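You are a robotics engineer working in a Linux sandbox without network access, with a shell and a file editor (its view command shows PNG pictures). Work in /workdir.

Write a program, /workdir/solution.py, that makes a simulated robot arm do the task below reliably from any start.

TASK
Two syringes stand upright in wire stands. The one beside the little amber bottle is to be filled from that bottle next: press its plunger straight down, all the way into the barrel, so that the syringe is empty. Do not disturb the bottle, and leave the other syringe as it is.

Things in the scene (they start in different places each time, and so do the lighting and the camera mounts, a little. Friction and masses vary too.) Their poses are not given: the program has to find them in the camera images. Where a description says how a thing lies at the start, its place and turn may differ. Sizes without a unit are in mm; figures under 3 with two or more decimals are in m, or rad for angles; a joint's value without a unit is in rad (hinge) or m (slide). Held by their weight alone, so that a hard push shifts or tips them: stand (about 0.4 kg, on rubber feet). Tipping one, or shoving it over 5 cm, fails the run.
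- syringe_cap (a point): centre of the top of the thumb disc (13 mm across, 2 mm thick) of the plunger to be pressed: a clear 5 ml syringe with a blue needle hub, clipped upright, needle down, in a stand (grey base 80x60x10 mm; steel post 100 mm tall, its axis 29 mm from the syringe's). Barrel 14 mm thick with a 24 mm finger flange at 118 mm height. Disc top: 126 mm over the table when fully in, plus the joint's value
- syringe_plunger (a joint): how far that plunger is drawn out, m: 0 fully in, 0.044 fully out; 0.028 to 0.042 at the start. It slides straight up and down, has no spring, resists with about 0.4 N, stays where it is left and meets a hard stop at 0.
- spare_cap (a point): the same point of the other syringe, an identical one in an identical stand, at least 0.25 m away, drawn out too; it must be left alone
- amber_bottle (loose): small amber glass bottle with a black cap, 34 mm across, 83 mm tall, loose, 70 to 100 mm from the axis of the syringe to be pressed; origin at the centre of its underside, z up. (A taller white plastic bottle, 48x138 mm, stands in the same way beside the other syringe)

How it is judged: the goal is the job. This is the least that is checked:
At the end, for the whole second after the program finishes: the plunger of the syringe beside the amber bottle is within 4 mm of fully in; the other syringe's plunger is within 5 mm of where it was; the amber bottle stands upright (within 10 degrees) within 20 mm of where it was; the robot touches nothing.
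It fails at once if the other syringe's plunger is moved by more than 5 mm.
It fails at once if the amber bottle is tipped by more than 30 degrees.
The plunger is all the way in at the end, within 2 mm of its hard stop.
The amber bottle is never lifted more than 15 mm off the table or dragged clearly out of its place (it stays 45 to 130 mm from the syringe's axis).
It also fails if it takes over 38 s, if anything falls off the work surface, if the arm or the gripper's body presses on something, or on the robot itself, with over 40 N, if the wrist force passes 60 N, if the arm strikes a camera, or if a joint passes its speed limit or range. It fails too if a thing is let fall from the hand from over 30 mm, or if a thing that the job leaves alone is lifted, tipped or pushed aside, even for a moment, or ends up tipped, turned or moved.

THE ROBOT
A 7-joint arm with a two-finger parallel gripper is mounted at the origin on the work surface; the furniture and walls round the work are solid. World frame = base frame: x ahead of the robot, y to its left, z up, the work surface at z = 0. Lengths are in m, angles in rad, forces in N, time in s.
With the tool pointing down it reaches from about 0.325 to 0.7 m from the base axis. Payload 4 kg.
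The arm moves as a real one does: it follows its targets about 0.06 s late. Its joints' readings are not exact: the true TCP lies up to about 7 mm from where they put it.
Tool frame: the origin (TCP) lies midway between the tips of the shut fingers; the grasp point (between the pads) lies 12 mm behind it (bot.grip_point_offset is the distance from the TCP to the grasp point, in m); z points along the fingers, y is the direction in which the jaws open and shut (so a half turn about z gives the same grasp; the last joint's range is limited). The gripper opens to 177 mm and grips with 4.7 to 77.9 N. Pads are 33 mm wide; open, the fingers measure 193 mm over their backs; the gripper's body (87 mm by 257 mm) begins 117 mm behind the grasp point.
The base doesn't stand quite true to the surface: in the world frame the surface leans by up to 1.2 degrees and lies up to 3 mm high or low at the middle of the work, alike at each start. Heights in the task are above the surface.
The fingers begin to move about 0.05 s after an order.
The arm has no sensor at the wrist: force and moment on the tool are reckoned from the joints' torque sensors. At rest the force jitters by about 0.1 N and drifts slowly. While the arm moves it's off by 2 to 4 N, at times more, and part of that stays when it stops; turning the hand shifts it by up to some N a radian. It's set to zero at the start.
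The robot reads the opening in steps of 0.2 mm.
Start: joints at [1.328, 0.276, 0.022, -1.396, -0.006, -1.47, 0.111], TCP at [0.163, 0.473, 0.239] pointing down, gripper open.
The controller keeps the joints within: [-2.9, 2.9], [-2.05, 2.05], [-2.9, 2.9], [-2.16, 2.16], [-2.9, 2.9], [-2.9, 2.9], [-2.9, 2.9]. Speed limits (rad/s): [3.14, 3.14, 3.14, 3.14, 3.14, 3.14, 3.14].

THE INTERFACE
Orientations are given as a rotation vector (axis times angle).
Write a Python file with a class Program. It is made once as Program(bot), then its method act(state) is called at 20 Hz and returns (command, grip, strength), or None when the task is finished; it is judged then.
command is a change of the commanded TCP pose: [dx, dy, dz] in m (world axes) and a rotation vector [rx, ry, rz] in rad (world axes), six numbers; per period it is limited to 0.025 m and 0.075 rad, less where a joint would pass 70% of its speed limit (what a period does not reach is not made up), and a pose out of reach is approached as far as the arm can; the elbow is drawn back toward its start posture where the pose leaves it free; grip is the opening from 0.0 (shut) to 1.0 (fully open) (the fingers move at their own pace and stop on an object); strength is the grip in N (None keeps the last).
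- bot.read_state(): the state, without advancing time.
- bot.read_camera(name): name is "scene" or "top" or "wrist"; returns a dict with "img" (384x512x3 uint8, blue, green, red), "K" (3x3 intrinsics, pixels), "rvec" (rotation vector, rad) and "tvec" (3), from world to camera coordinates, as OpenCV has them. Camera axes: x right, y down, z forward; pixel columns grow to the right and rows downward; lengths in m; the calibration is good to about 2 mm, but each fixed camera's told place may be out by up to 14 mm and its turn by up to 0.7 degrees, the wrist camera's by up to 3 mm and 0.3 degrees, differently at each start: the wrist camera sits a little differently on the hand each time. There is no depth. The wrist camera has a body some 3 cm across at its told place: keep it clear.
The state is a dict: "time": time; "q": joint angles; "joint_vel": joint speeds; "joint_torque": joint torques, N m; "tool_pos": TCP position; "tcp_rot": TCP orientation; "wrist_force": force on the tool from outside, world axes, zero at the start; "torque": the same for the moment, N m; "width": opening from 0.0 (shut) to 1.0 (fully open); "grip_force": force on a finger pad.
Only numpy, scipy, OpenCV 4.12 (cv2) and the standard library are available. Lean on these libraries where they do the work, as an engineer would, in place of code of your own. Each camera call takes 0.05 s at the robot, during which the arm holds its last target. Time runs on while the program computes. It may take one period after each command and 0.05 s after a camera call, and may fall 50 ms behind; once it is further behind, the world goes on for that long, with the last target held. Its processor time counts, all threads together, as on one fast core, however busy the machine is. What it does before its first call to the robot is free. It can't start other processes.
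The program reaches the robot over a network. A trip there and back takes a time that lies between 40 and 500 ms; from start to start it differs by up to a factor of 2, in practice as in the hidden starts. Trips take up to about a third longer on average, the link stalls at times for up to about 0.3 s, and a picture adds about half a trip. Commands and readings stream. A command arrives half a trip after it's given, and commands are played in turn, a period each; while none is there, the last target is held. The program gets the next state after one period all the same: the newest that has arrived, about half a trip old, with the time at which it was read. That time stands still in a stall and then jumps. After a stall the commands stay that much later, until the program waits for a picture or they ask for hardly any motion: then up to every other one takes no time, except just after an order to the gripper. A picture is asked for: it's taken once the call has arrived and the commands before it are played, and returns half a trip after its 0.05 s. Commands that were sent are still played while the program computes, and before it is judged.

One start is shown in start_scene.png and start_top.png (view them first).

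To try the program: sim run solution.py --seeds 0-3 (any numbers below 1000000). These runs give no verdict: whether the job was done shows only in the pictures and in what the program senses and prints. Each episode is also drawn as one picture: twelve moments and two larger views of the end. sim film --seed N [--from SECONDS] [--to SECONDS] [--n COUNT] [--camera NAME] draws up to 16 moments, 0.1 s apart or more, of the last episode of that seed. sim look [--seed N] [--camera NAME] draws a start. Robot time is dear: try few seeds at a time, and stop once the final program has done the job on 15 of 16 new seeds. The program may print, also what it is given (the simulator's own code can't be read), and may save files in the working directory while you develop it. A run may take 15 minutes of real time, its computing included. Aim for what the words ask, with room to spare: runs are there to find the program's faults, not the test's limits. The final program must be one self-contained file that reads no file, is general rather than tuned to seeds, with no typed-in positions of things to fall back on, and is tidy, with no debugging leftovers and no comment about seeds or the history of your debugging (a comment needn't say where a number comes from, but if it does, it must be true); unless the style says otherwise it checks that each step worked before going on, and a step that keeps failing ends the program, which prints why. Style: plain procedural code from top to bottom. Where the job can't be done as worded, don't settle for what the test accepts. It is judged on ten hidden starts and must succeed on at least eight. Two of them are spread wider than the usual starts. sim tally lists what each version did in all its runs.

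View /workdir/start_scene.png

View /workdir/start_top.png

```bash
cd /workdir; ls -la; sim --help; sim run --help; sim look --help; nproc; python3 -V
```

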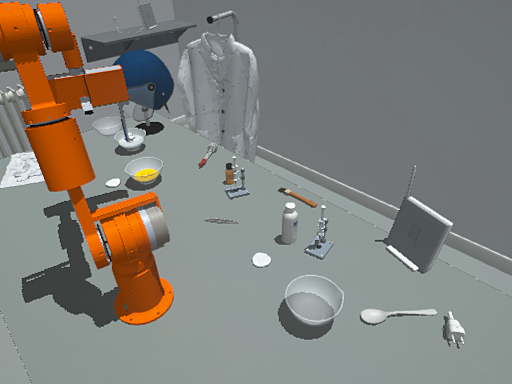

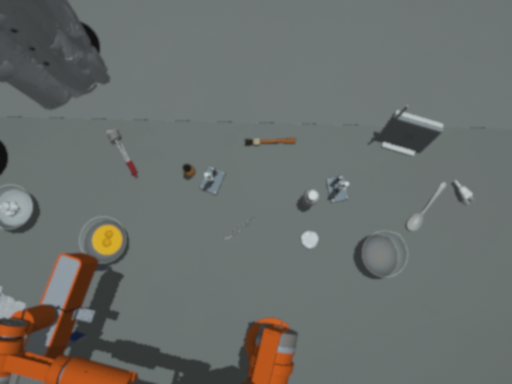

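```text
total 440
drwxr-xr-x  3 agent agent   4096 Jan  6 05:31 .
drwxr-xr-x 23 root  root    4096 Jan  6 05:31 ..
drwxr-xr-x  2 agent agent   4096 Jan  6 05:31 pics
-rw-r--r--  1 agent agent 258260 Jan  1  1970 start_scene.png
-rw-r--r--  1 agent agent 174002 Jan  1  1970 start_top.png
usage: sim [-h] {run,look,film,tally} ...

positional arguments:
  {run,look,film,tally}

options:
  -h, --help            show this help message and exit
usage: sim run [-h] [--seeds SEEDS] [--film] program

positional arguments:
  program

options:
  -h, --help     show this help message and exit
  --seeds SEEDS
  --film
usage: sim look [-h] [--seed SEED] [--camera CAMERA]

options:
  -h, --help       show this help message and exit
  --seed SEED
  --camera CAMERA
4
Python 3.13.15
```

```bash
cd /workdir; for s in 1 2 3 4 5 6; do for c in top scene; do sim look --seed $s --camera $c; done; done; sim look --seed 1 --camera wrist; ls pics; sim tally
```

```text
picture: /workdir/pics/look_1.png
picture: /workdir/pics/look_2.png
picture: /workdir/pics/look_3.png
picture: /workdir/pics/look_4.png
picture: /workdir/pics/look_5.png
picture: /workdir/pics/look_6.png
picture: /workdir/pics/look_7.png
picture: /workdir/pics/look_8.png
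picture: /workdir/pics/look_9.png
picture: /workdir/pics/look_10.png
picture: /workdir/pics/look_11.png
picture: /workdir/pics/look_12.png
picture: /workdir/pics/look_13.png
look_1.png
look_10.png
look_11.png
look_12.png
look_13.png
look_2.png
look_3.png
look_4.png
look_5.png
look_6.png
look_7.png
look_8.png
look_9.png
no runs yet
```

```bash
cd /workdir; python3 -c "
import cv2,numpy as np
I=[cv2.imread(f'pics/look_{i}.png') for i in range(1,14)]
print([i.shape for i in I])
cv2.imwrite('m_top.png',np.vstack([np.hstack(I[0:6:2]),np.hstack(I[6:12:2])]))
cv2.imwrite('m_scene.png',np.vstack([np.hstack(I[1:6:2]),np.hstack(I[7:12:2])]))
"
```

View /workdir/m_top.png

View /workdir/m_scene.png

View /workdir/pics/look_13.png

```text
[(384, 512, 3), (384, 512, 3), (384, 512, 3), (384, 512, 3), (384, 512, 3), (384, 512, 3), (384, 512, 3), (384, 512, 3), (384, 512, 3), (384, 512, 3), (384, 512, 3), (384, 512, 3), (384, 512, 3)]
```

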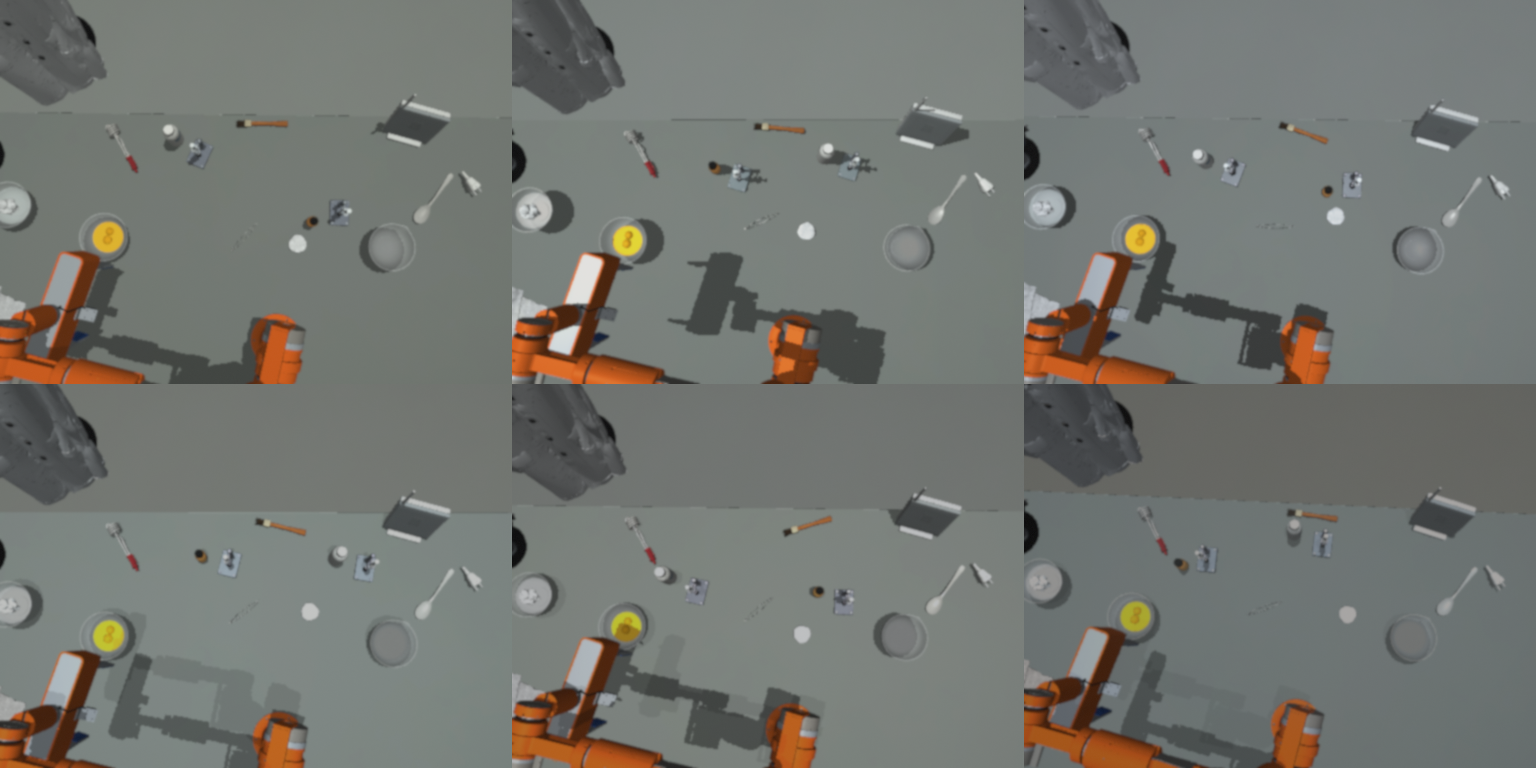

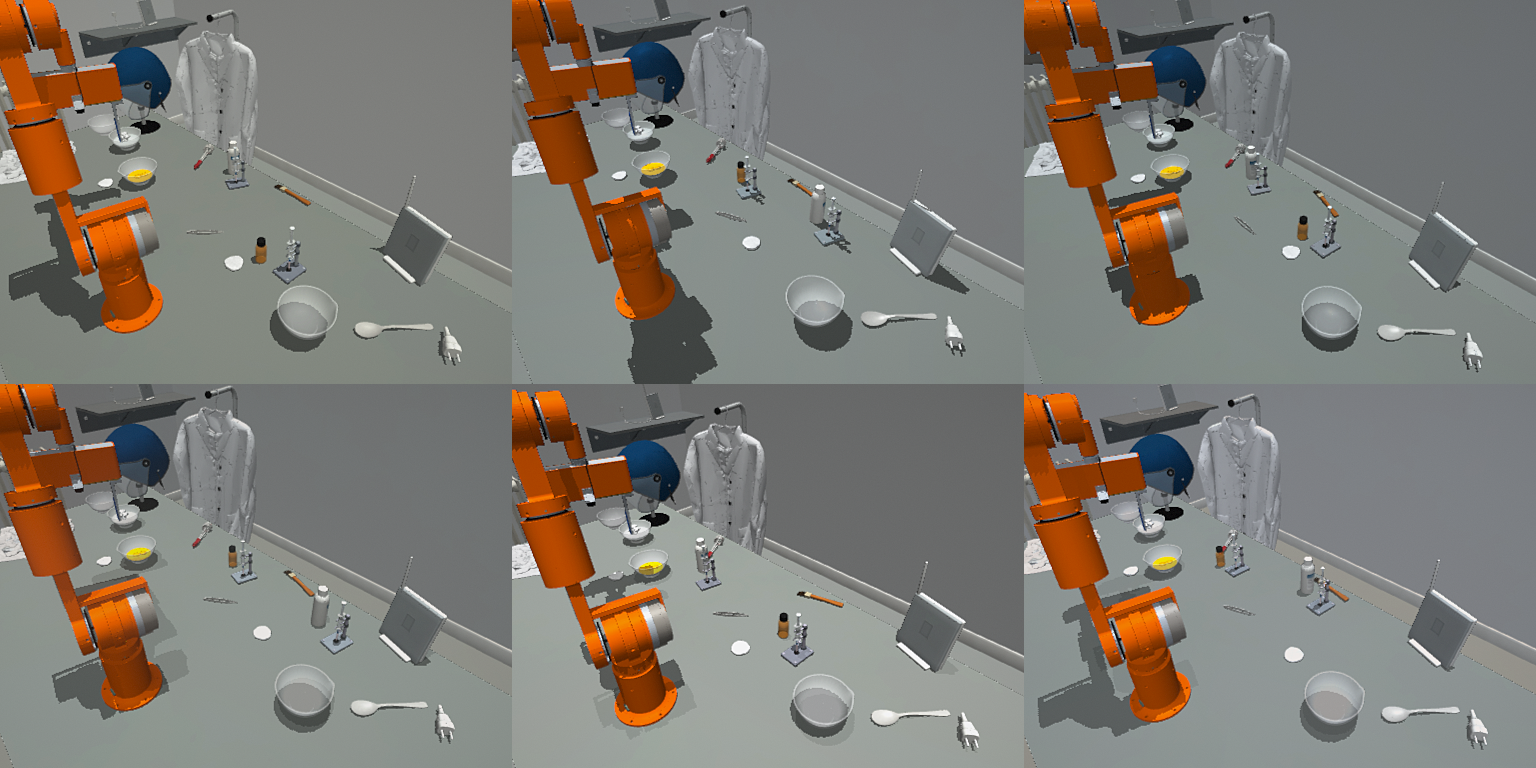

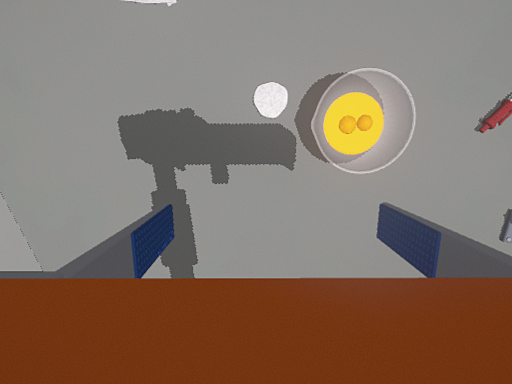

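```bash
cd /workdir; mkdir -p d; cat > probe.py <<'E'
import numpy as np, cv2, pickle
from scipy.spatial.transform import Rotation as R
np.set_printoptions(precision=4,suppress=True)
class Program:
    def __init__(s,bot):
        s.bot=bot; s.g=s.run(); s.rec=[]
    def act(s,st):
        s.st=st
        return next(s.g,None)
    def shot(s,n):
        c=s.bot.read_camera(n); st=s.bot.read_state(); s.rec.append((n,c,st))
        Rc=R.from_rotvec(np.ravel(c['rvec'])).as_matrix(); p=-Rc.T@np.ravel(c['tvec'])
        Rt=R.from_rotvec(st['tcp_rot']).as_matrix()
        print(n,st['time'],c['K'].ravel(),p,'\n',Rt.T@(p-st['tool_pos']),'\n',Rt.T@Rc.T)
    def move(s,p,r,n):
        dp=(np.array(p)-s.p)/n; dr=(r*s.r.inv()).as_rotvec()/n
        for i in range(n): yield np.r_[dp,dr],0.,20
        s.p=np.array(p); s.r=r
        for i in range(12): yield np.zeros(6),0.,20
        print(s.st['time'],s.st['tool_pos']-s.p,s.st['q'],s.st['wrist_force'])
    def run(s):
        print(s.st, s.bot.grip_point_offset)
        s.p=np.array(s.st['tool_pos']); s.r=R.from_rotvec(s.st['tcp_rot']); print(s.r.as_matrix())
        r0=s.r
        for n in('top','scene','wrist'): s.shot(n)
        for p,a in (([.45,.25,.26],-40),([.5,.15,.26],-70),([.55,.15,.22],-70),([.5,0,.26],-70),([.5,-.15,.26],-70),([.55,-.2,.22],-70)):
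            yield from s.move(p,R.from_euler('z',a,degrees=True)*r0,30)
            s.shot('wrist')
        s.shot('top'); s.shot('scene')
        pickle.dump(s.rec,open('d/probe.pk','wb'))
E
sim run probe.py --seeds 2; python3 -c "
import pickle,cv2,numpy as np
r=pickle.load(open('d/probe.pk','rb'));I=[x[1]['img'] for x in r][2:]
cv2.imwrite('m.png',np.vstack([np.hstack(I[i:i+3]) for i in (0,3,6)]))"
```

View /workdir/m.png

```text
seed 2: ran (15.67 s)
  peaks (forces smoothed over 0.04 s; joint_speed as a share of its limit): {'wrist_N': 4.75, 'joint_speed': 0.15}
  printed:
    {'time': 0.0, 'q': array([ 1.3298,  0.2798,  0.0261, -1.3999, -0.004 , -1.4677,  0.1117]), 'joint_vel': array([ 0.0023,  0.0058,  0.003 , -0.0058,  0.0034,  0.0011,  0.0007]), 'joint_torque': array([ -0.0203, -21.6853,  -1.0362,  11.5238,  -1.0272,  -0.0358,
             0.0086]), 'tool_pos': array([0.1595, 0.4732, 0.2349]), 'tcp_rot': array([ 2.5523,  1.8292, -0.01  ]), 'wrist_force': array([0., 0., 0.]), 'torque': array([ 0.0007,  0.0038, -0.002 ]), 'grip_force': 0.0, 'width': 0.9998647125140925} 0.0115
    [[ 0.3213  0.947  -0.0044]
     [ 0.947  -0.3213 -0.0049]
     [-0.006  -0.0026 -1.    ]]
    top 0.2083 [452.4567   0.     263.7614   0.     452.4567 190.8017   0.       0.
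       1.    ] [0.3021 0.0266 1.4565] 
     [-0.3846  0.2754 -1.22  ] 
     [[-0.9561 -0.2876  0.056 ]
     [ 0.2923 -0.9496  0.1131]
     [ 0.0206  0.1245  0.992 ]]
    scene 0.35 [363.3571   0.     251.1872   0.     363.3571 188.2611   0.       0.
       1.    ] [-0.2147 -0.672   0.7916] 
     [-1.2081  0.0122 -0.5493] 
     [[-0.4245 -0.5096  0.7484]
     [ 0.9054 -0.247   0.3453]
     [ 0.0089  0.8242  0.5662]]
    wrist 0.475 [265.5524   0.     253.7931   0.     265.5524 193.7288   0.       0.
       1.    ] [0.1629 0.5453 0.4571] 
     [ 0.0681 -0.0205 -0.2226] 
     [[-0.0004 -0.9798 -0.2   ]
     [ 1.     -0.0003 -0.0009]
     [ 0.0008 -0.2     0.9798]]
    2.575 [0.0036 0.0012 0.0036] [ 0.7123  0.3486 -0.1556 -1.2437  0.0537 -1.5523  0.0226] [-0.3569 -0.4443 -2.0776]
    wrist 2.7083 [265.5524   0.     253.7931   0.     265.5524 193.7288   0.       0.
       1.    ] [0.5014 0.3034 0.4869] 
     [ 0.0683 -0.0208 -0.2225] 
     [[-0.     -0.9798 -0.2   ]
     [ 1.      0.0001 -0.0009]
     [ 0.0009 -0.2     0.9798]]
    4.7333 [0.0041 0.0006 0.0033] [ 0.4772  0.3623 -0.1307 -1.2228  0.0464 -1.5595  0.3366] [ 0.8499 -1.4392  0.5357]
    wrist 5.05 [265.5524   0.     253.7931   0.     265.5524 193.7288   0.       0.
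       1.    ] [0.5712 0.1714 0.4862] 
     [ 0.0682 -0.0206 -0.2226] 
     [[-0.0004 -0.9798 -0.2   ]
     [ 1.     -0.0002 -0.0009]
     [ 0.0008 -0.2     0.9798]]
    7.15 [0.0045 0.0001 0.003 ] [ 0.3609  0.4574 -0.0073 -1.1795  0.0032 -1.5047  0.3364] [-0.9646 -1.0394  0.2152]
    wrist 7.2917 [265.5524   0.     253.7931   0.     265.5524 193.7288   0.       0.
       1.    ] [0.622  0.1717 0.4458] 
     [ 0.0683 -0.0207 -0.2225] 
     [[-0.0003 -0.9798 -0.2   ]
     [ 1.     -0.0001 -0.0008]
     [ 0.0008 -0.2     0.9798]]
    9.3917 [0.0033 0.0009 0.0035] [ 0.1307  0.2898 -0.0342 -1.3133  0.0109 -1.5388  0.078 ] [-1.24   -2.5151 -1.5773]
    wrist 9.5333 [265.5524   0.     253.7931   0.     265.5524 193.7288   0.       0.
       1.    ] [0.571  0.0222 0.4862] 
     [ 0.0681 -0.0208 -0.2226] 
     [[ 0.0002 -0.9798 -0.2001]
     [ 1.      0.0004 -0.001 ]
     [ 0.0011 -0.2001  0.9798]]
    11.6333 [0.0044 0.0004 0.003 ] [-0.1678  0.3436 -0.0308 -1.241   0.0115 -1.5584 -0.2162] [-1.2284 -0.274  -2.0756]
    wrist 11.8417 [265.5524   0.     253.7931   0.     265.5524 193.7288   0.       0.
       1.    ] [ 0.5723 -0.1279  0.4861] 
     [ 0.0683 -0.0203 -0.2226] 
     [[-0.0005 -0.9798 -0.2   ]
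     [ 1.     -0.0003 -0.0007]
     [ 0.0007 -0.2     0.9798]]
    13.95 [0.0051 0.0005 0.003 ] [-0.2803  0.485   0.0428 -1.1334 -0.0197 -1.5226 -0.2614] [-0.1075 -1.5949 -1.4296]
    wrist 14.0917 [265.5524   0.     253.7931   0.     265.5524 193.7288   0.       0.
       1.    ] [ 0.6225 -0.178   0.4457] 
     [ 0.0682 -0.0208 -0.2226] 
     [[ 0.0002 -0.9798 -0.2   ]
     [ 1.      0.0004 -0.0007]
     [ 0.0007 -0.2     0.9798]]
    top 14.2167 [452.4567   0.     263.7614   0.     452.4567 190.8017   0.       0.
       1.    ] [0.3021 0.0266 1.4565] 
     [-0.2471 -0.2312 -1.2333] 
     [[-0.0484 -0.9916  0.1199]
     [ 0.9987 -0.0499 -0.0098]
     [ 0.0157  0.1192  0.9927]]
    scene 14.3417 [363.3571   0.     251.1872   0.     363.3571 188.2611   0.       0.
       1.    ] [-0.2147 -0.672   0.7916] 
     [-0.7765  0.4581 -0.5684] 
     [[ 0.7087 -0.4089  0.5749]
     [ 0.7054  0.4002 -0.585 ]
     [ 0.0091  0.8202  0.572 ]]
seed 2 drawn, picture: /workdir/pics/film_1_2.png
1 run
```

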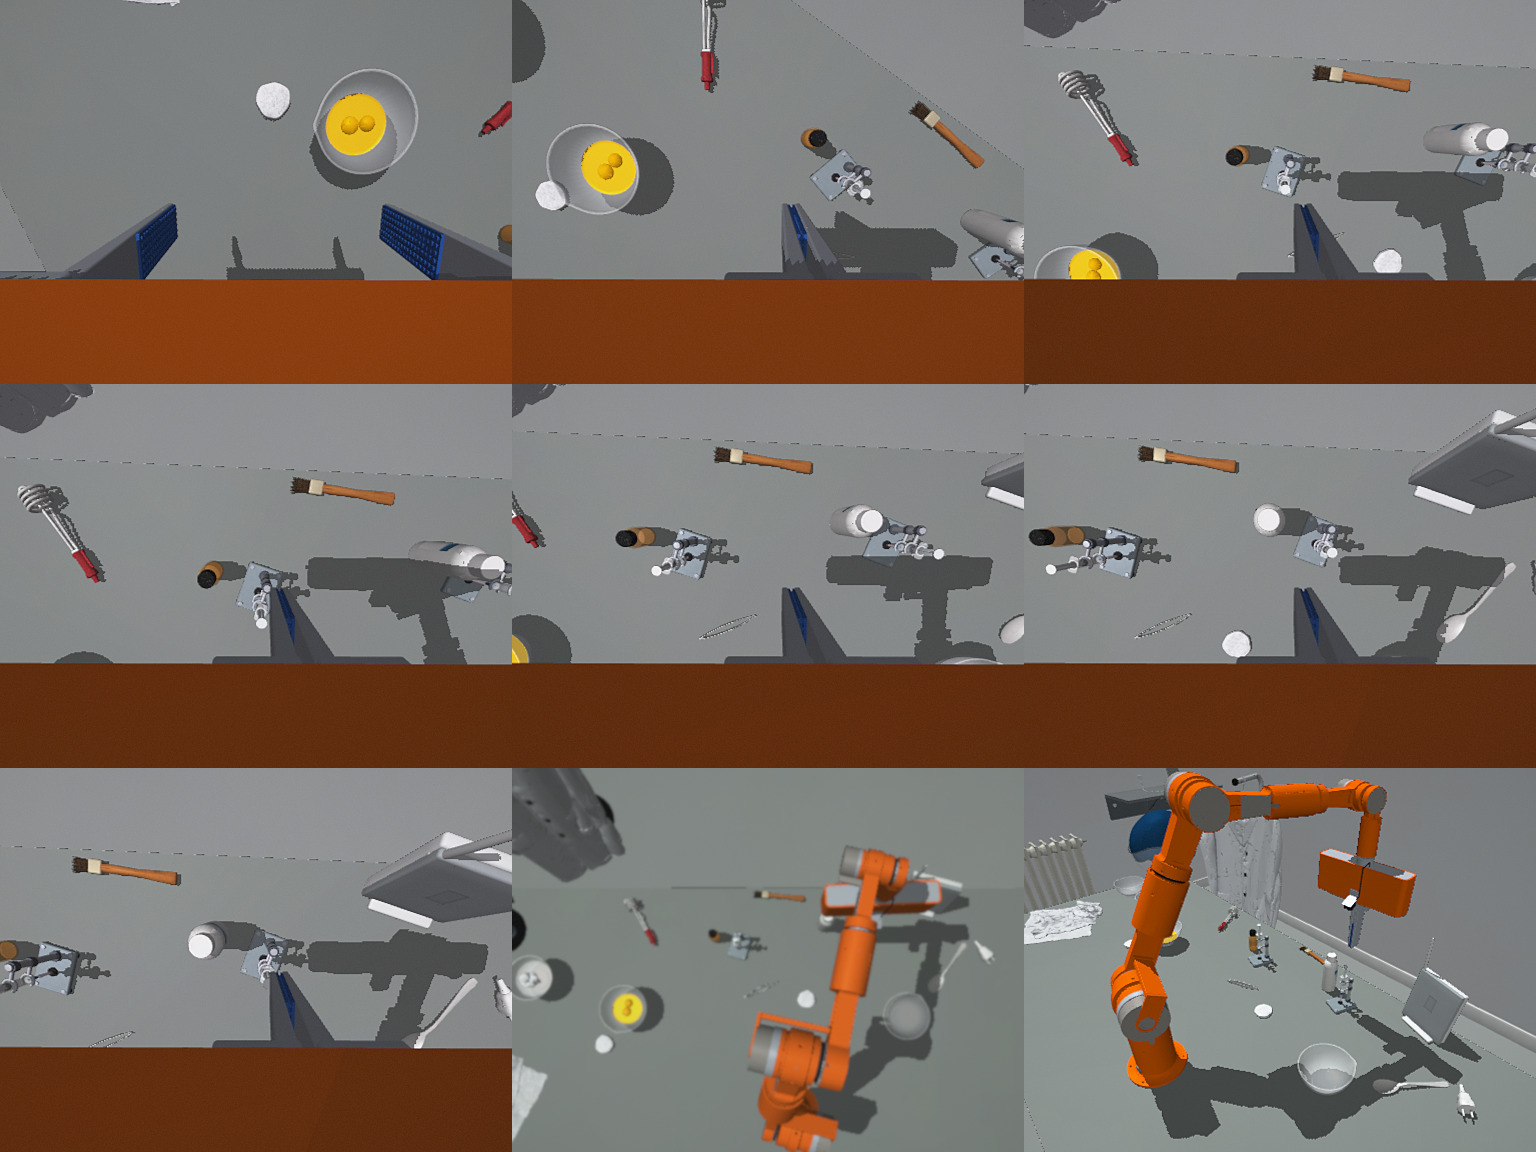

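```bash
cd /workdir; python3 -c "
import pickle,cv2,numpy as np
r=pickle.load(open('d/probe.pk','rb'));I=[x[1]['img'] for x in r][3:9]
c=[(320,180),(270,180),(265,205),(165,170),(75,170),(270,200)]
J=[cv2.resize(i[y-50:y+50,x-60:x+60],None,fx=4.5,fy=4.5,interpolation=cv2.INTER_CUBIC) for i,(x,y) in zip(I,c)]
cv2.imwrite('m.png',np.vstack([np.hstack(J[i:i+3]) for i in (0,3)]))
print(I[2][232:246,255:270,1]); print(I[2][200:212,266:286,1])"
```

View /workdir/m.png

```text
[[207 222 213 137  85  80 153 115  75 151 152 139 140 146 103]
 [206 206 208 133  85  88 130  97  68 118 136 136 140 145 105]
 [207 203 200 121 164 204 220 221 166 108 123 136 140 148 103]
 [201 206 179 208 233 237 235 239 234 219 164 134 138 145 104]
 [144 150 217 234 235 232 232 234 235 238 239 154 125 144 103]
 [130 164 228 234 231 230 232 231 231 234 242 191 139 142 105]
 [125 220 235 235 235 231 231 226 228 230 237 225 159 140 104]
 [124 231 237 232 231 231 235 230 231 232 235 226 160 139 102]
 [126 227 236 231 229 231 229 229 231 231 235 231 165 141 101]
 [129 190 234 235 231 234 231 229 231 232 239 206 146 141 101]
 [134 140 191 234 236 232 231 231 232 238 224 161 134 143 114]
 [137 133 138 194 240 241 239 240 243 226 167 133 137 144 117]
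 [138 135 132 141 164 181 186 186 172 151 136 136 137 144 115]
 [138 137 137 135 130 136 137 140 132 134 134 139 141 142 119]]
[[ 79  76  84  86  69  99 147 156 154 155 165 111  77  70  71  68 131 143
  141 140]
 [152 165 122  63  73  59 143 160 155 158 123  86  76  76  75  66 130 144
  140 142]
 [189 192 183 156  87  63 123 157 163 167 111  79  71  72  74 127 147 148
  147 150]
 [191 185 186 193 123  68  92  98  99 106  92  86  73  77  74  92 129 112
   93  93]
 [181 181 185 173 104  62  70  68  68  66  64  72  74  80  65  57  75  74
   67  66]
 [184 181 185 165  97  59  67  68  71  58  38  40  71  85  53  34  46  65
   70  72]
 [186 186 189 170 100  67  68  72  71  70  44  24  59  82  52  28  33  64
   71  74]
 [187 198 155 111  72  68  70  70  71  77  58  34  39  49  36  32  34  49
   68  70]
 [105 115  98  77  64  69  70  70  69  76  58  37  29  43  36  32  36  33
   66  71]
 [ 96  68  73  76  67  69  70  72  72  72  72  44  36  40  44  34  32  32
   52  69]
 [116 139 157 104  59  66  71  71  72  74  73  50  34  37  47  43  36  31
   36  63]
 [139 160 169 106  58  63  69  70  69  70  73  57  38  30  46  44  37  35
   36  50]]
```

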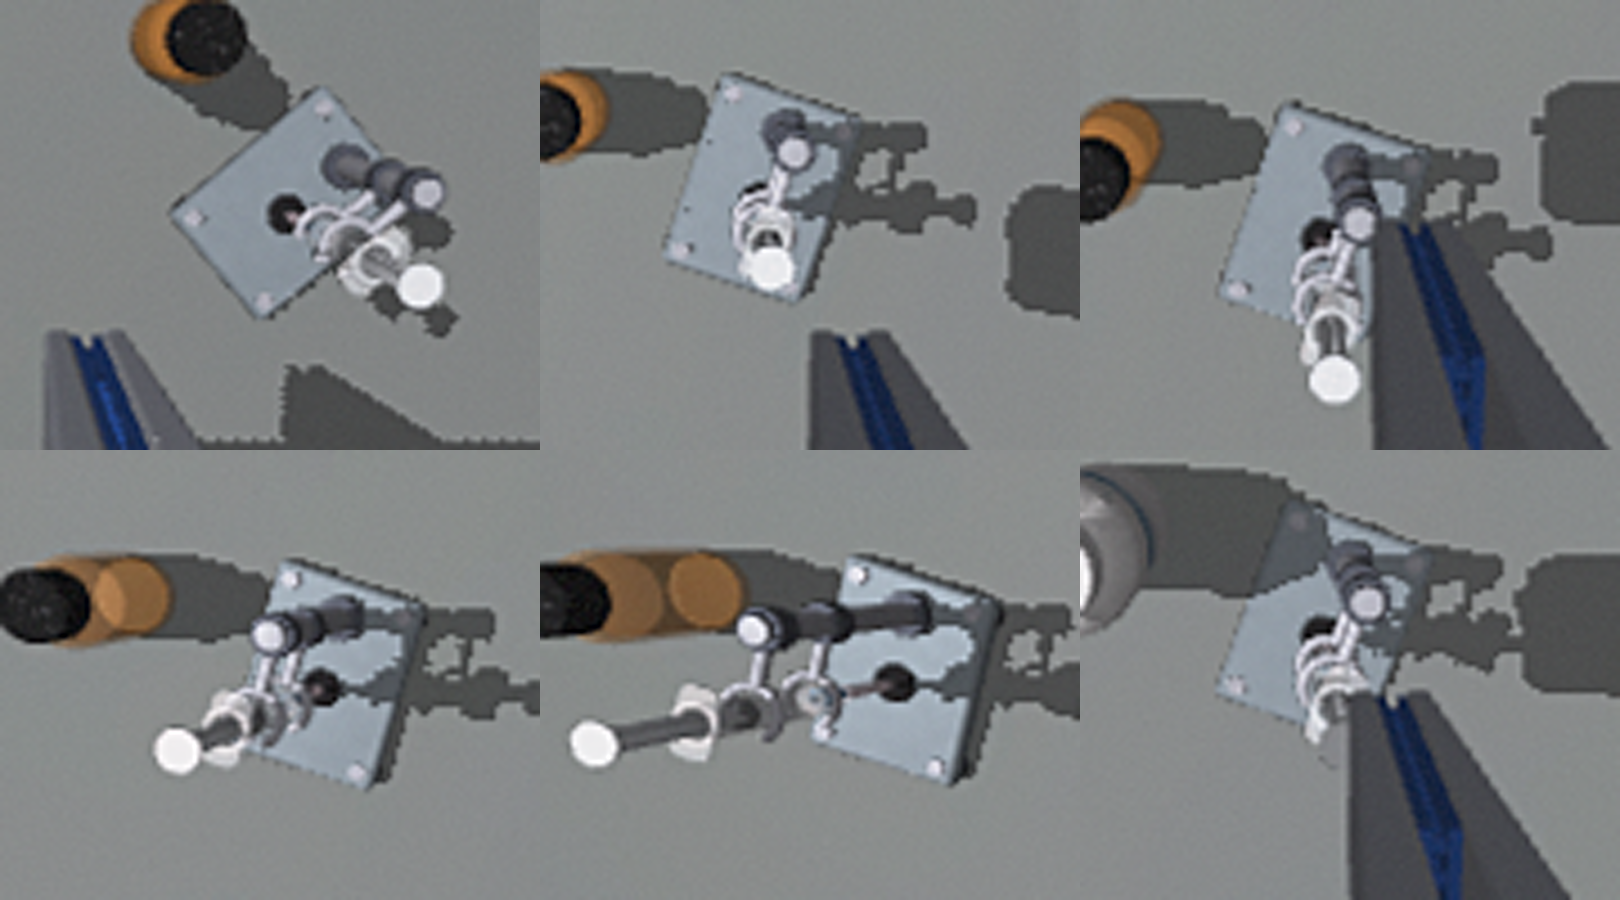

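```bash
cd /workdir; mkdir -p L; for s in $(seq 10 39); do for c in top scene; do f=$(sim look --seed $s --camera $c | awk '{print $2}'); mv $f L/${c}_$s.png; done; done; python3 -c "
import cv2,numpy as np
for c,(y0,y1,x0,x1) in (('top',(90,270,110,430)),('scene',(120,300,150,470))):
  I=[cv2.imread(f'L/{c}_{i}.png')[y0:y1,x0:x1] for i in range(10,40)]
  cv2.imwrite(f'm_{c}.png',np.vstack([np.hstack(I[i:i+5]) for i in range(0,30,5)]))
"
```

View /workdir/m_top.png

View /workdir/m_scene.png

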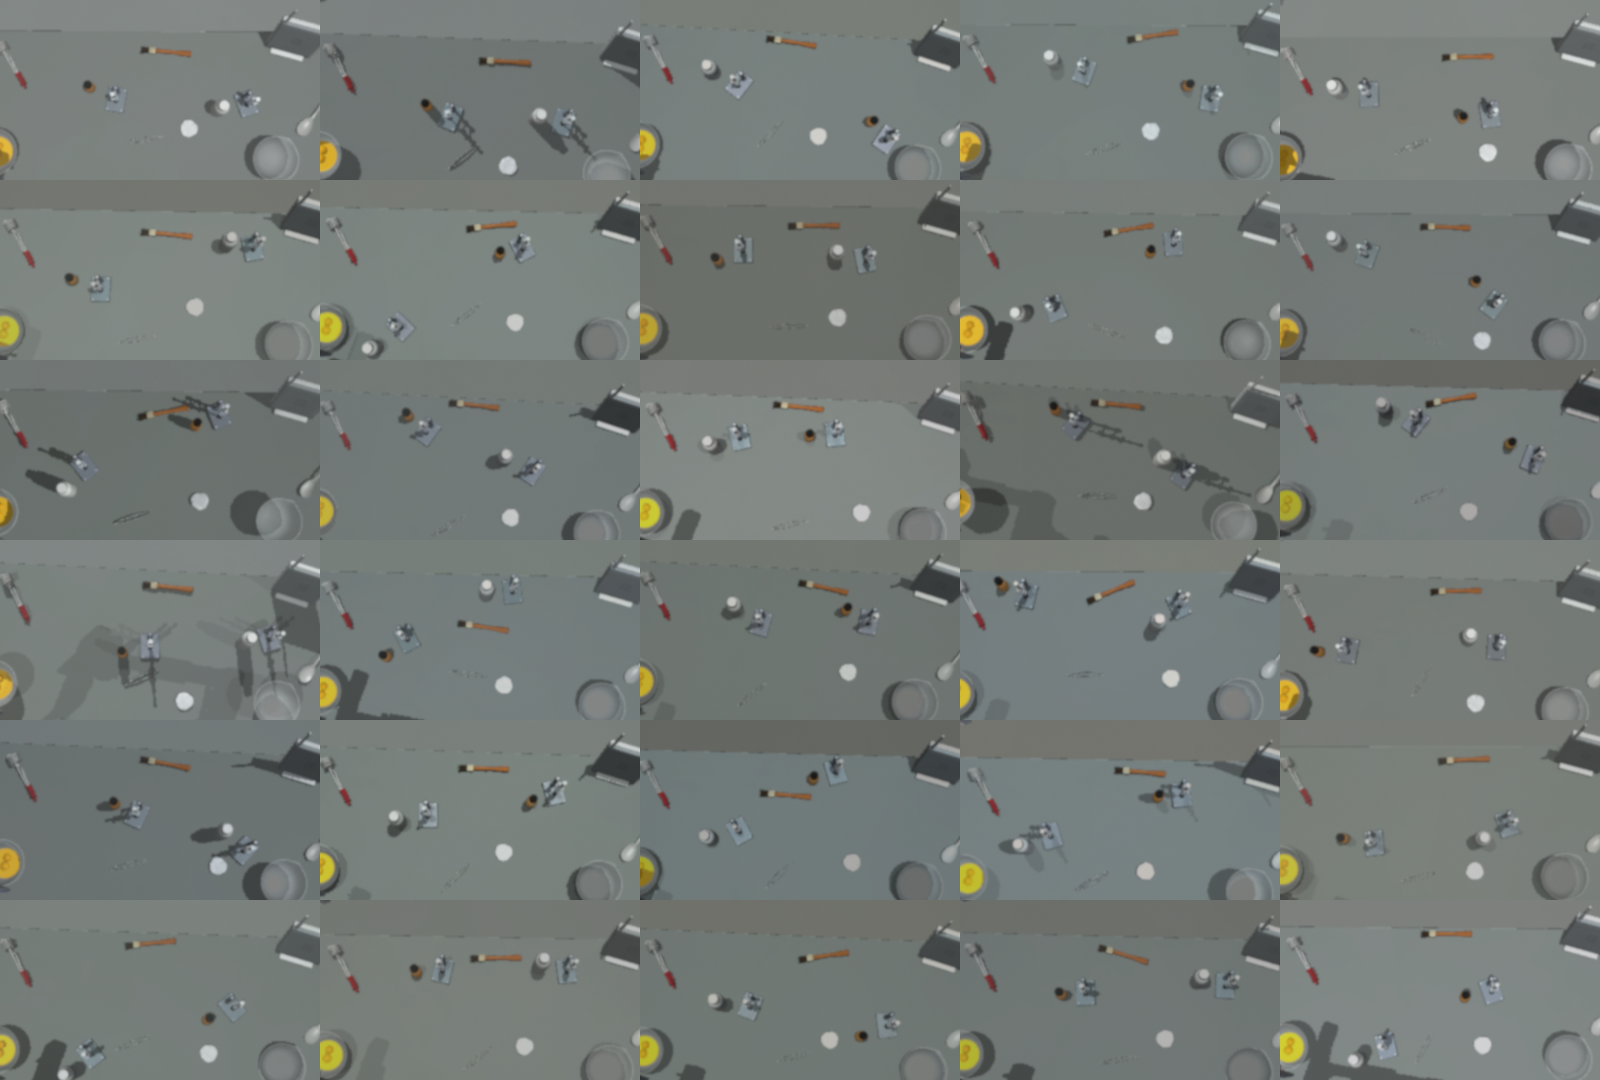

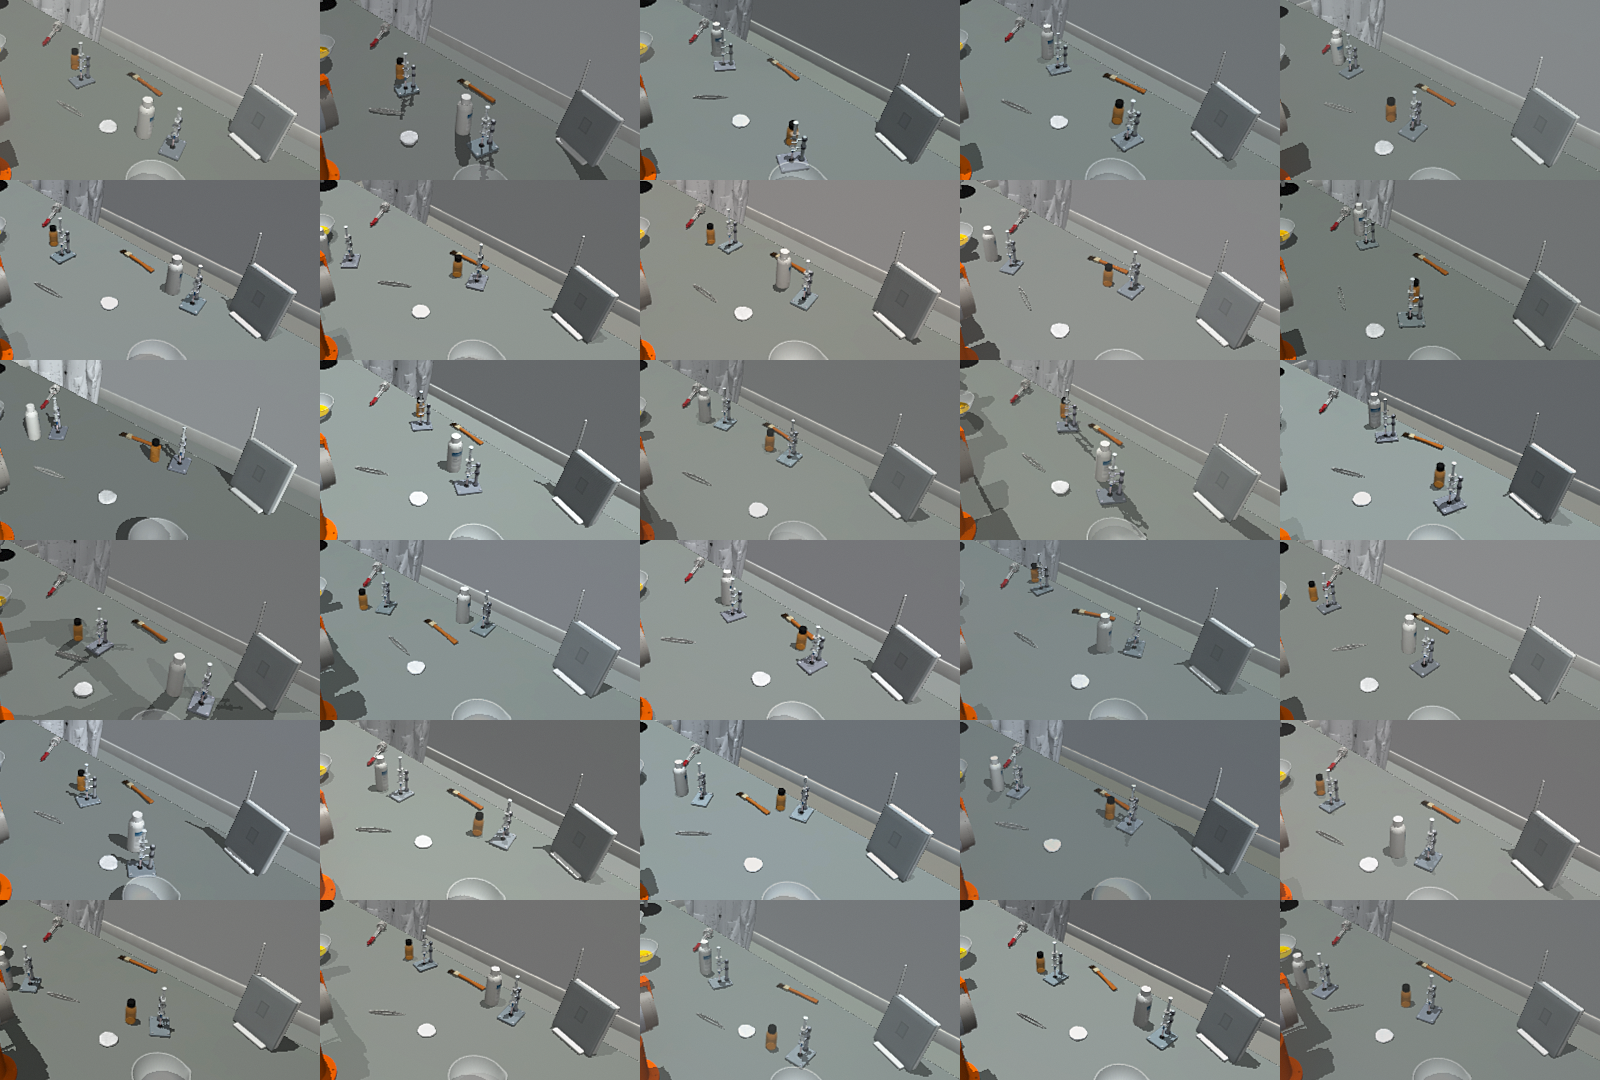

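```bash
cd /workdir; cat > t1.py <<'E'
import cv2,numpy as np,pickle
cam=pickle.load(open('d/probe.pk','rb'))[0][1]
def on_plane(cam,uv,z):
    Rc=cv2.Rodrigues(np.asarray(cam['rvec'],float))[0]; o=-Rc.T@np.ravel(cam['tvec'])
    d=Rc.T@np.linalg.solve(cam['K'],[*uv,1]); return o+d*(z-o[2])/d[2]
crops=[]
for s in range(10,40):
    img=cv2.imread(f'L/top_{s}.png')
    f=img.astype(np.float32); f=f*(np.median(f)/np.median(f.reshape(-1,3),0))
    b,g,r=cv2.split(f)
    m=((r-b>0.35*r)&(r-b>12)&(g<0.85*r)&(g>0.42*r)).astype(np.uint8)
    n,lab,st,ce=cv2.connectedComponentsWithStats(m)
    out=[]
    for i in range(1,n):
        p=on_plane(cam,ce[i],.05)
        if not(.25<np.hypot(*p[:2])<.82) or st[i,4]<5: continue
        if max(st[i,2:4])>22: continue
        x,y=ce[i].round().astype(int)
        w=f[max(y-6,0):y+7,max(x-6,0):x+7]
        ring=cv2.dilate((lab==i).astype(np.uint8),np.ones((3,3)))
        out.append((p[:2].round(2).tolist(),st[i,2:].tolist(),round(float(cv2.blur(w,(3,3)).max(2).min()/np.median(f)),2),f[lab==i].mean(0).round().tolist()))
    print(s,out)
E
python3 t1.py
```

```text
10 [([0.56, 0.46], [10, 16, 58], 0.88, [68.0, 66.0, 131.0]), ([0.52, 0.24], [9, 8, 43], 0.39, [65.0, 90.0, 123.0])]
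11 [([0.6, 0.01], [4, 2, 8], 0.42, [30.0, 37.0, 49.0]), ([0.54, 0.44], [10, 16, 40], 0.72, [58.0, 56.0, 110.0]), ([0.46, 0.19], [9, 9, 53], 0.24, [45.0, 68.0, 94.0])]
12 [([0.68, 0.11], [3, 2, 5], 0.41, [31.0, 39.0, 50.0]), ([0.57, 0.44], [9, 16, 36], 0.87, [66.0, 63.0, 121.0]), ([0.4, -0.19], [8, 9, 50], 0.26, [54.0, 79.0, 107.0])]
13 [([0.57, 0.43], [9, 15, 62], 0.83, [64.0, 62.0, 124.0]), ([0.51, -0.18], [9, 9, 50], 0.39, [62.0, 85.0, 115.0])]
14 [([0.61, 0.0], [5, 3, 10], 0.44, [35.0, 44.0, 57.0]), ([0.53, 0.44], [10, 16, 35], 0.87, [70.0, 68.0, 129.0]), ([0.41, -0.04], [10, 9, 48], 0.26, [54.0, 78.0, 108.0])]
15 [([0.56, 0.44], [10, 16, 69], 0.91, [68.0, 65.0, 131.0]), ([0.48, 0.3], [8, 9, 43], 0.41, [63.0, 88.0, 116.0]), ([0.34, 0.51], [10, 16, 85], 1.43, [50.0, 152.0, 185.0]), ([0.29, 0.53], [14, 5, 45], 0.79, [61.0, 128.0, 159.0])]
16 [([0.64, 0.05], [4, 3, 10], 0.4, [32.0, 40.0, 51.0]), ([0.57, 0.43], [9, 15, 31], 0.86, [66.0, 63.0, 125.0]), ([0.55, -0.04], [9, 8, 53], 0.25, [48.0, 73.0, 101.0]), ([0.35, 0.5], [10, 17, 112], 1.53, [35.0, 156.0, 196.0]), ([-0.1, 0.29], [12, 2, 20], 0.51, [37.0, 51.0, 90.0])]
17 [([0.57, 0.44], [10, 16, 70], 0.82, [57.0, 55.0, 109.0]), ([0.54, 0.28], [9, 9, 48], 0.4, [55.0, 75.0, 102.0])]
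18 [([0.63, 0.06], [4, 3, 10], 0.44, [32.0, 39.0, 52.0]), ([0.56, -0.07], [10, 9, 55], 0.26, [49.0, 73.0, 104.0]), ([0.55, 0.42], [10, 16, 40], 0.78, [63.0, 61.0, 116.0]), ([-0.1, 0.29], [8, 2, 13], 0.47, [41.0, 53.0, 85.0])]
19 [([0.55, 0.44], [9, 15, 68], 0.86, [62.0, 60.0, 120.0]), ([0.46, -0.08], [9, 8, 45], 0.28, [52.0, 75.0, 103.0])]
20 [([0.62, 0.08], [4, 2, 7], 0.43, [31.0, 38.0, 50.0]), ([0.58, -0.09], [11, 10, 66], 0.28, [47.0, 70.0, 98.0]), ([0.56, 0.46], [11, 16, 38], 0.76, [61.0, 58.0, 113.0])]
21 [([0.62, 0.25], [9, 8, 46], 0.42, [59.0, 80.0, 109.0]), ([0.55, 0.45], [9, 15, 61], 0.92, [64.0, 61.0, 122.0]), ([0.33, 0.53], [13, 19, 178], 1.55, [51.0, 152.0, 193.0]), ([0.29, 0.51], [7, 3, 9], 0.89, [65.0, 165.0, 195.0])]
22 [([0.66, 0.09], [3, 2, 6], 0.39, [31.0, 38.0, 49.0]), ([0.55, 0.43], [10, 16, 34], 0.85, [68.0, 65.0, 127.0]), ([0.55, -0.01], [9, 7, 48], 0.25, [50.0, 76.0, 104.0]), ([0.33, 0.51], [9, 16, 80], 1.51, [36.0, 161.0, 197.0])]
23 [([0.66, 0.1], [4, 3, 9], 0.47, [31.0, 38.0, 50.0]), ([0.64, 0.22], [10, 9, 62], 0.25, [42.0, 64.0, 92.0]), ([0.58, 0.46], [10, 16, 42], 0.66, [55.0, 53.0, 102.0]), ([-0.09, 0.33], [12, 3, 23], 0.51, [32.0, 45.0, 77.0])]
24 [([0.66, 0.05], [4, 4, 12], 0.39, [28.0, 36.0, 47.0]), ([0.57, 0.43], [10, 16, 42], 0.79, [61.0, 59.0, 114.0]), ([0.52, -0.19], [9, 9, 53], 0.25, [43.0, 68.0, 90.0]), ([0.36, 0.5], [6, 11, 34], 1.38, [34.0, 135.0, 164.0]), ([0.33, 0.51], [7, 4, 11], 1.39, [39.0, 137.0, 164.0])]
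25 [([0.58, 0.45], [10, 16, 55], 0.81, [66.0, 64.0, 126.0]), ([0.43, 0.14], [9, 7, 33], 0.39, [58.0, 77.0, 105.0]), ([-0.1, 0.31], [7, 2, 10], 0.81, [72.0, 89.0, 139.0])]
26 [([0.55, 0.44], [10, 15, 37], 0.77, [64.0, 61.0, 118.0]), ([0.43, 0.31], [9, 9, 54], 0.32, [54.0, 78.0, 109.0])]
27 [([0.66, 0.01], [4, 3, 9], 0.41, [29.0, 37.0, 48.0]), ([0.58, 0.45], [10, 16, 34], 0.86, [60.0, 58.0, 111.0]), ([0.56, -0.12], [9, 9, 55], 0.26, [43.0, 66.0, 94.0])]
28 [([0.66, 0.39], [11, 11, 78], 0.23, [47.0, 73.0, 104.0]), ([0.61, 0.11], [5, 3, 11], 0.41, [31.0, 38.0, 50.0]), ([0.55, 0.47], [11, 16, 35], 0.84, [66.0, 63.0, 120.0])]
29 [([0.63, 0.04], [4, 2, 7], 0.4, [29.0, 37.0, 48.0]), ([0.54, 0.43], [10, 16, 38], 0.86, [64.0, 61.0, 118.0]), ([0.45, 0.4], [10, 10, 71], 0.25, [48.0, 73.0, 105.0])]
30 [([0.58, 0.43], [10, 16, 53], 0.8, [60.0, 58.0, 112.0]), ([0.53, 0.16], [10, 8, 48], 0.36, [52.0, 72.0, 100.0])]
31 [([0.64, 0.07], [3, 3, 9], 0.4, [30.0, 39.0, 50.0]), ([0.56, 0.45], [10, 16, 36], 0.84, [65.0, 63.0, 119.0]), ([0.52, -0.13], [9, 9, 55], 0.27, [54.0, 80.0, 104.0]), ([0.35, 0.53], [11, 17, 131], 1.54, [35.0, 154.0, 197.0]), ([-0.1, 0.3], [12, 3, 22], 0.51, [39.0, 54.0, 92.0])]
32 [([0.6, -0.02], [10, 8, 58], 0.23, [40.0, 63.0, 87.0]), ([0.56, 0.45], [11, 16, 35], 0.86, [60.0, 58.0, 110.0]), ([0.56, 0.14], [4, 3, 11], 0.4, [26.0, 34.0, 45.0])]
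33 [([0.63, 0.02], [4, 3, 10], 0.43, [30.0, 39.0, 50.0]), ([0.54, -0.09], [9, 8, 53], 0.24, [43.0, 69.0, 97.0]), ([0.53, 0.42], [10, 16, 32], 0.86, [63.0, 61.0, 117.0]), ([0.31, 0.5], [10, 16, 106], 1.53, [33.0, 152.0, 188.0])]
34 [([0.57, 0.45], [10, 15, 70], 0.85, [67.0, 64.0, 126.0]), ([0.43, 0.32], [7, 8, 39], 0.44, [63.0, 85.0, 115.0]), ([0.34, 0.52], [10, 17, 117], 1.51, [52.0, 151.0, 190.0])]
35 [([0.56, 0.45], [10, 15, 75], 0.77, [66.0, 64.0, 124.0]), ([0.41, -0.11], [7, 7, 30], 0.44, [64.0, 85.0, 113.0]), ([0.34, 0.53], [11, 18, 128], 1.46, [52.0, 151.0, 193.0])]
36 [([0.57, 0.22], [9, 9, 53], 0.36, [56.0, 79.0, 108.0]), ([0.54, 0.42], [10, 16, 44], 0.86, [64.0, 61.0, 119.0]), ([0.32, 0.5], [10, 16, 107], 1.5, [40.0, 151.0, 188.0])]
37 [([0.61, 0.01], [3, 3, 8], 0.42, [29.0, 37.0, 47.0]), ([0.56, 0.43], [10, 16, 38], 0.81, [61.0, 59.0, 113.0]), ([0.36, -0.15], [9, 9, 47], 0.24, [45.0, 68.0, 95.0]), ([0.34, 0.51], [10, 17, 107], 1.54, [32.0, 143.0, 182.0])]
38 [([0.55, 0.43], [10, 16, 44], 0.78, [57.0, 55.0, 108.0]), ([0.5, 0.2], [10, 8, 46], 0.36, [51.0, 72.0, 99.0]), ([0.32, 0.51], [10, 17, 109], 1.47, [37.0, 139.0, 174.0])]
39 [([0.69, 0.07], [4, 3, 9], 0.43, [34.0, 42.0, 55.0]), ([0.57, 0.43], [11, 16, 38], 0.81, [69.0, 67.0, 128.0]), ([0.48, -0.05], [9, 7, 41], 0.25, [55.0, 80.0, 112.0]), ([0.35, 0.5], [10, 16, 113], 1.53, [36.0, 162.0, 204.0])]
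```

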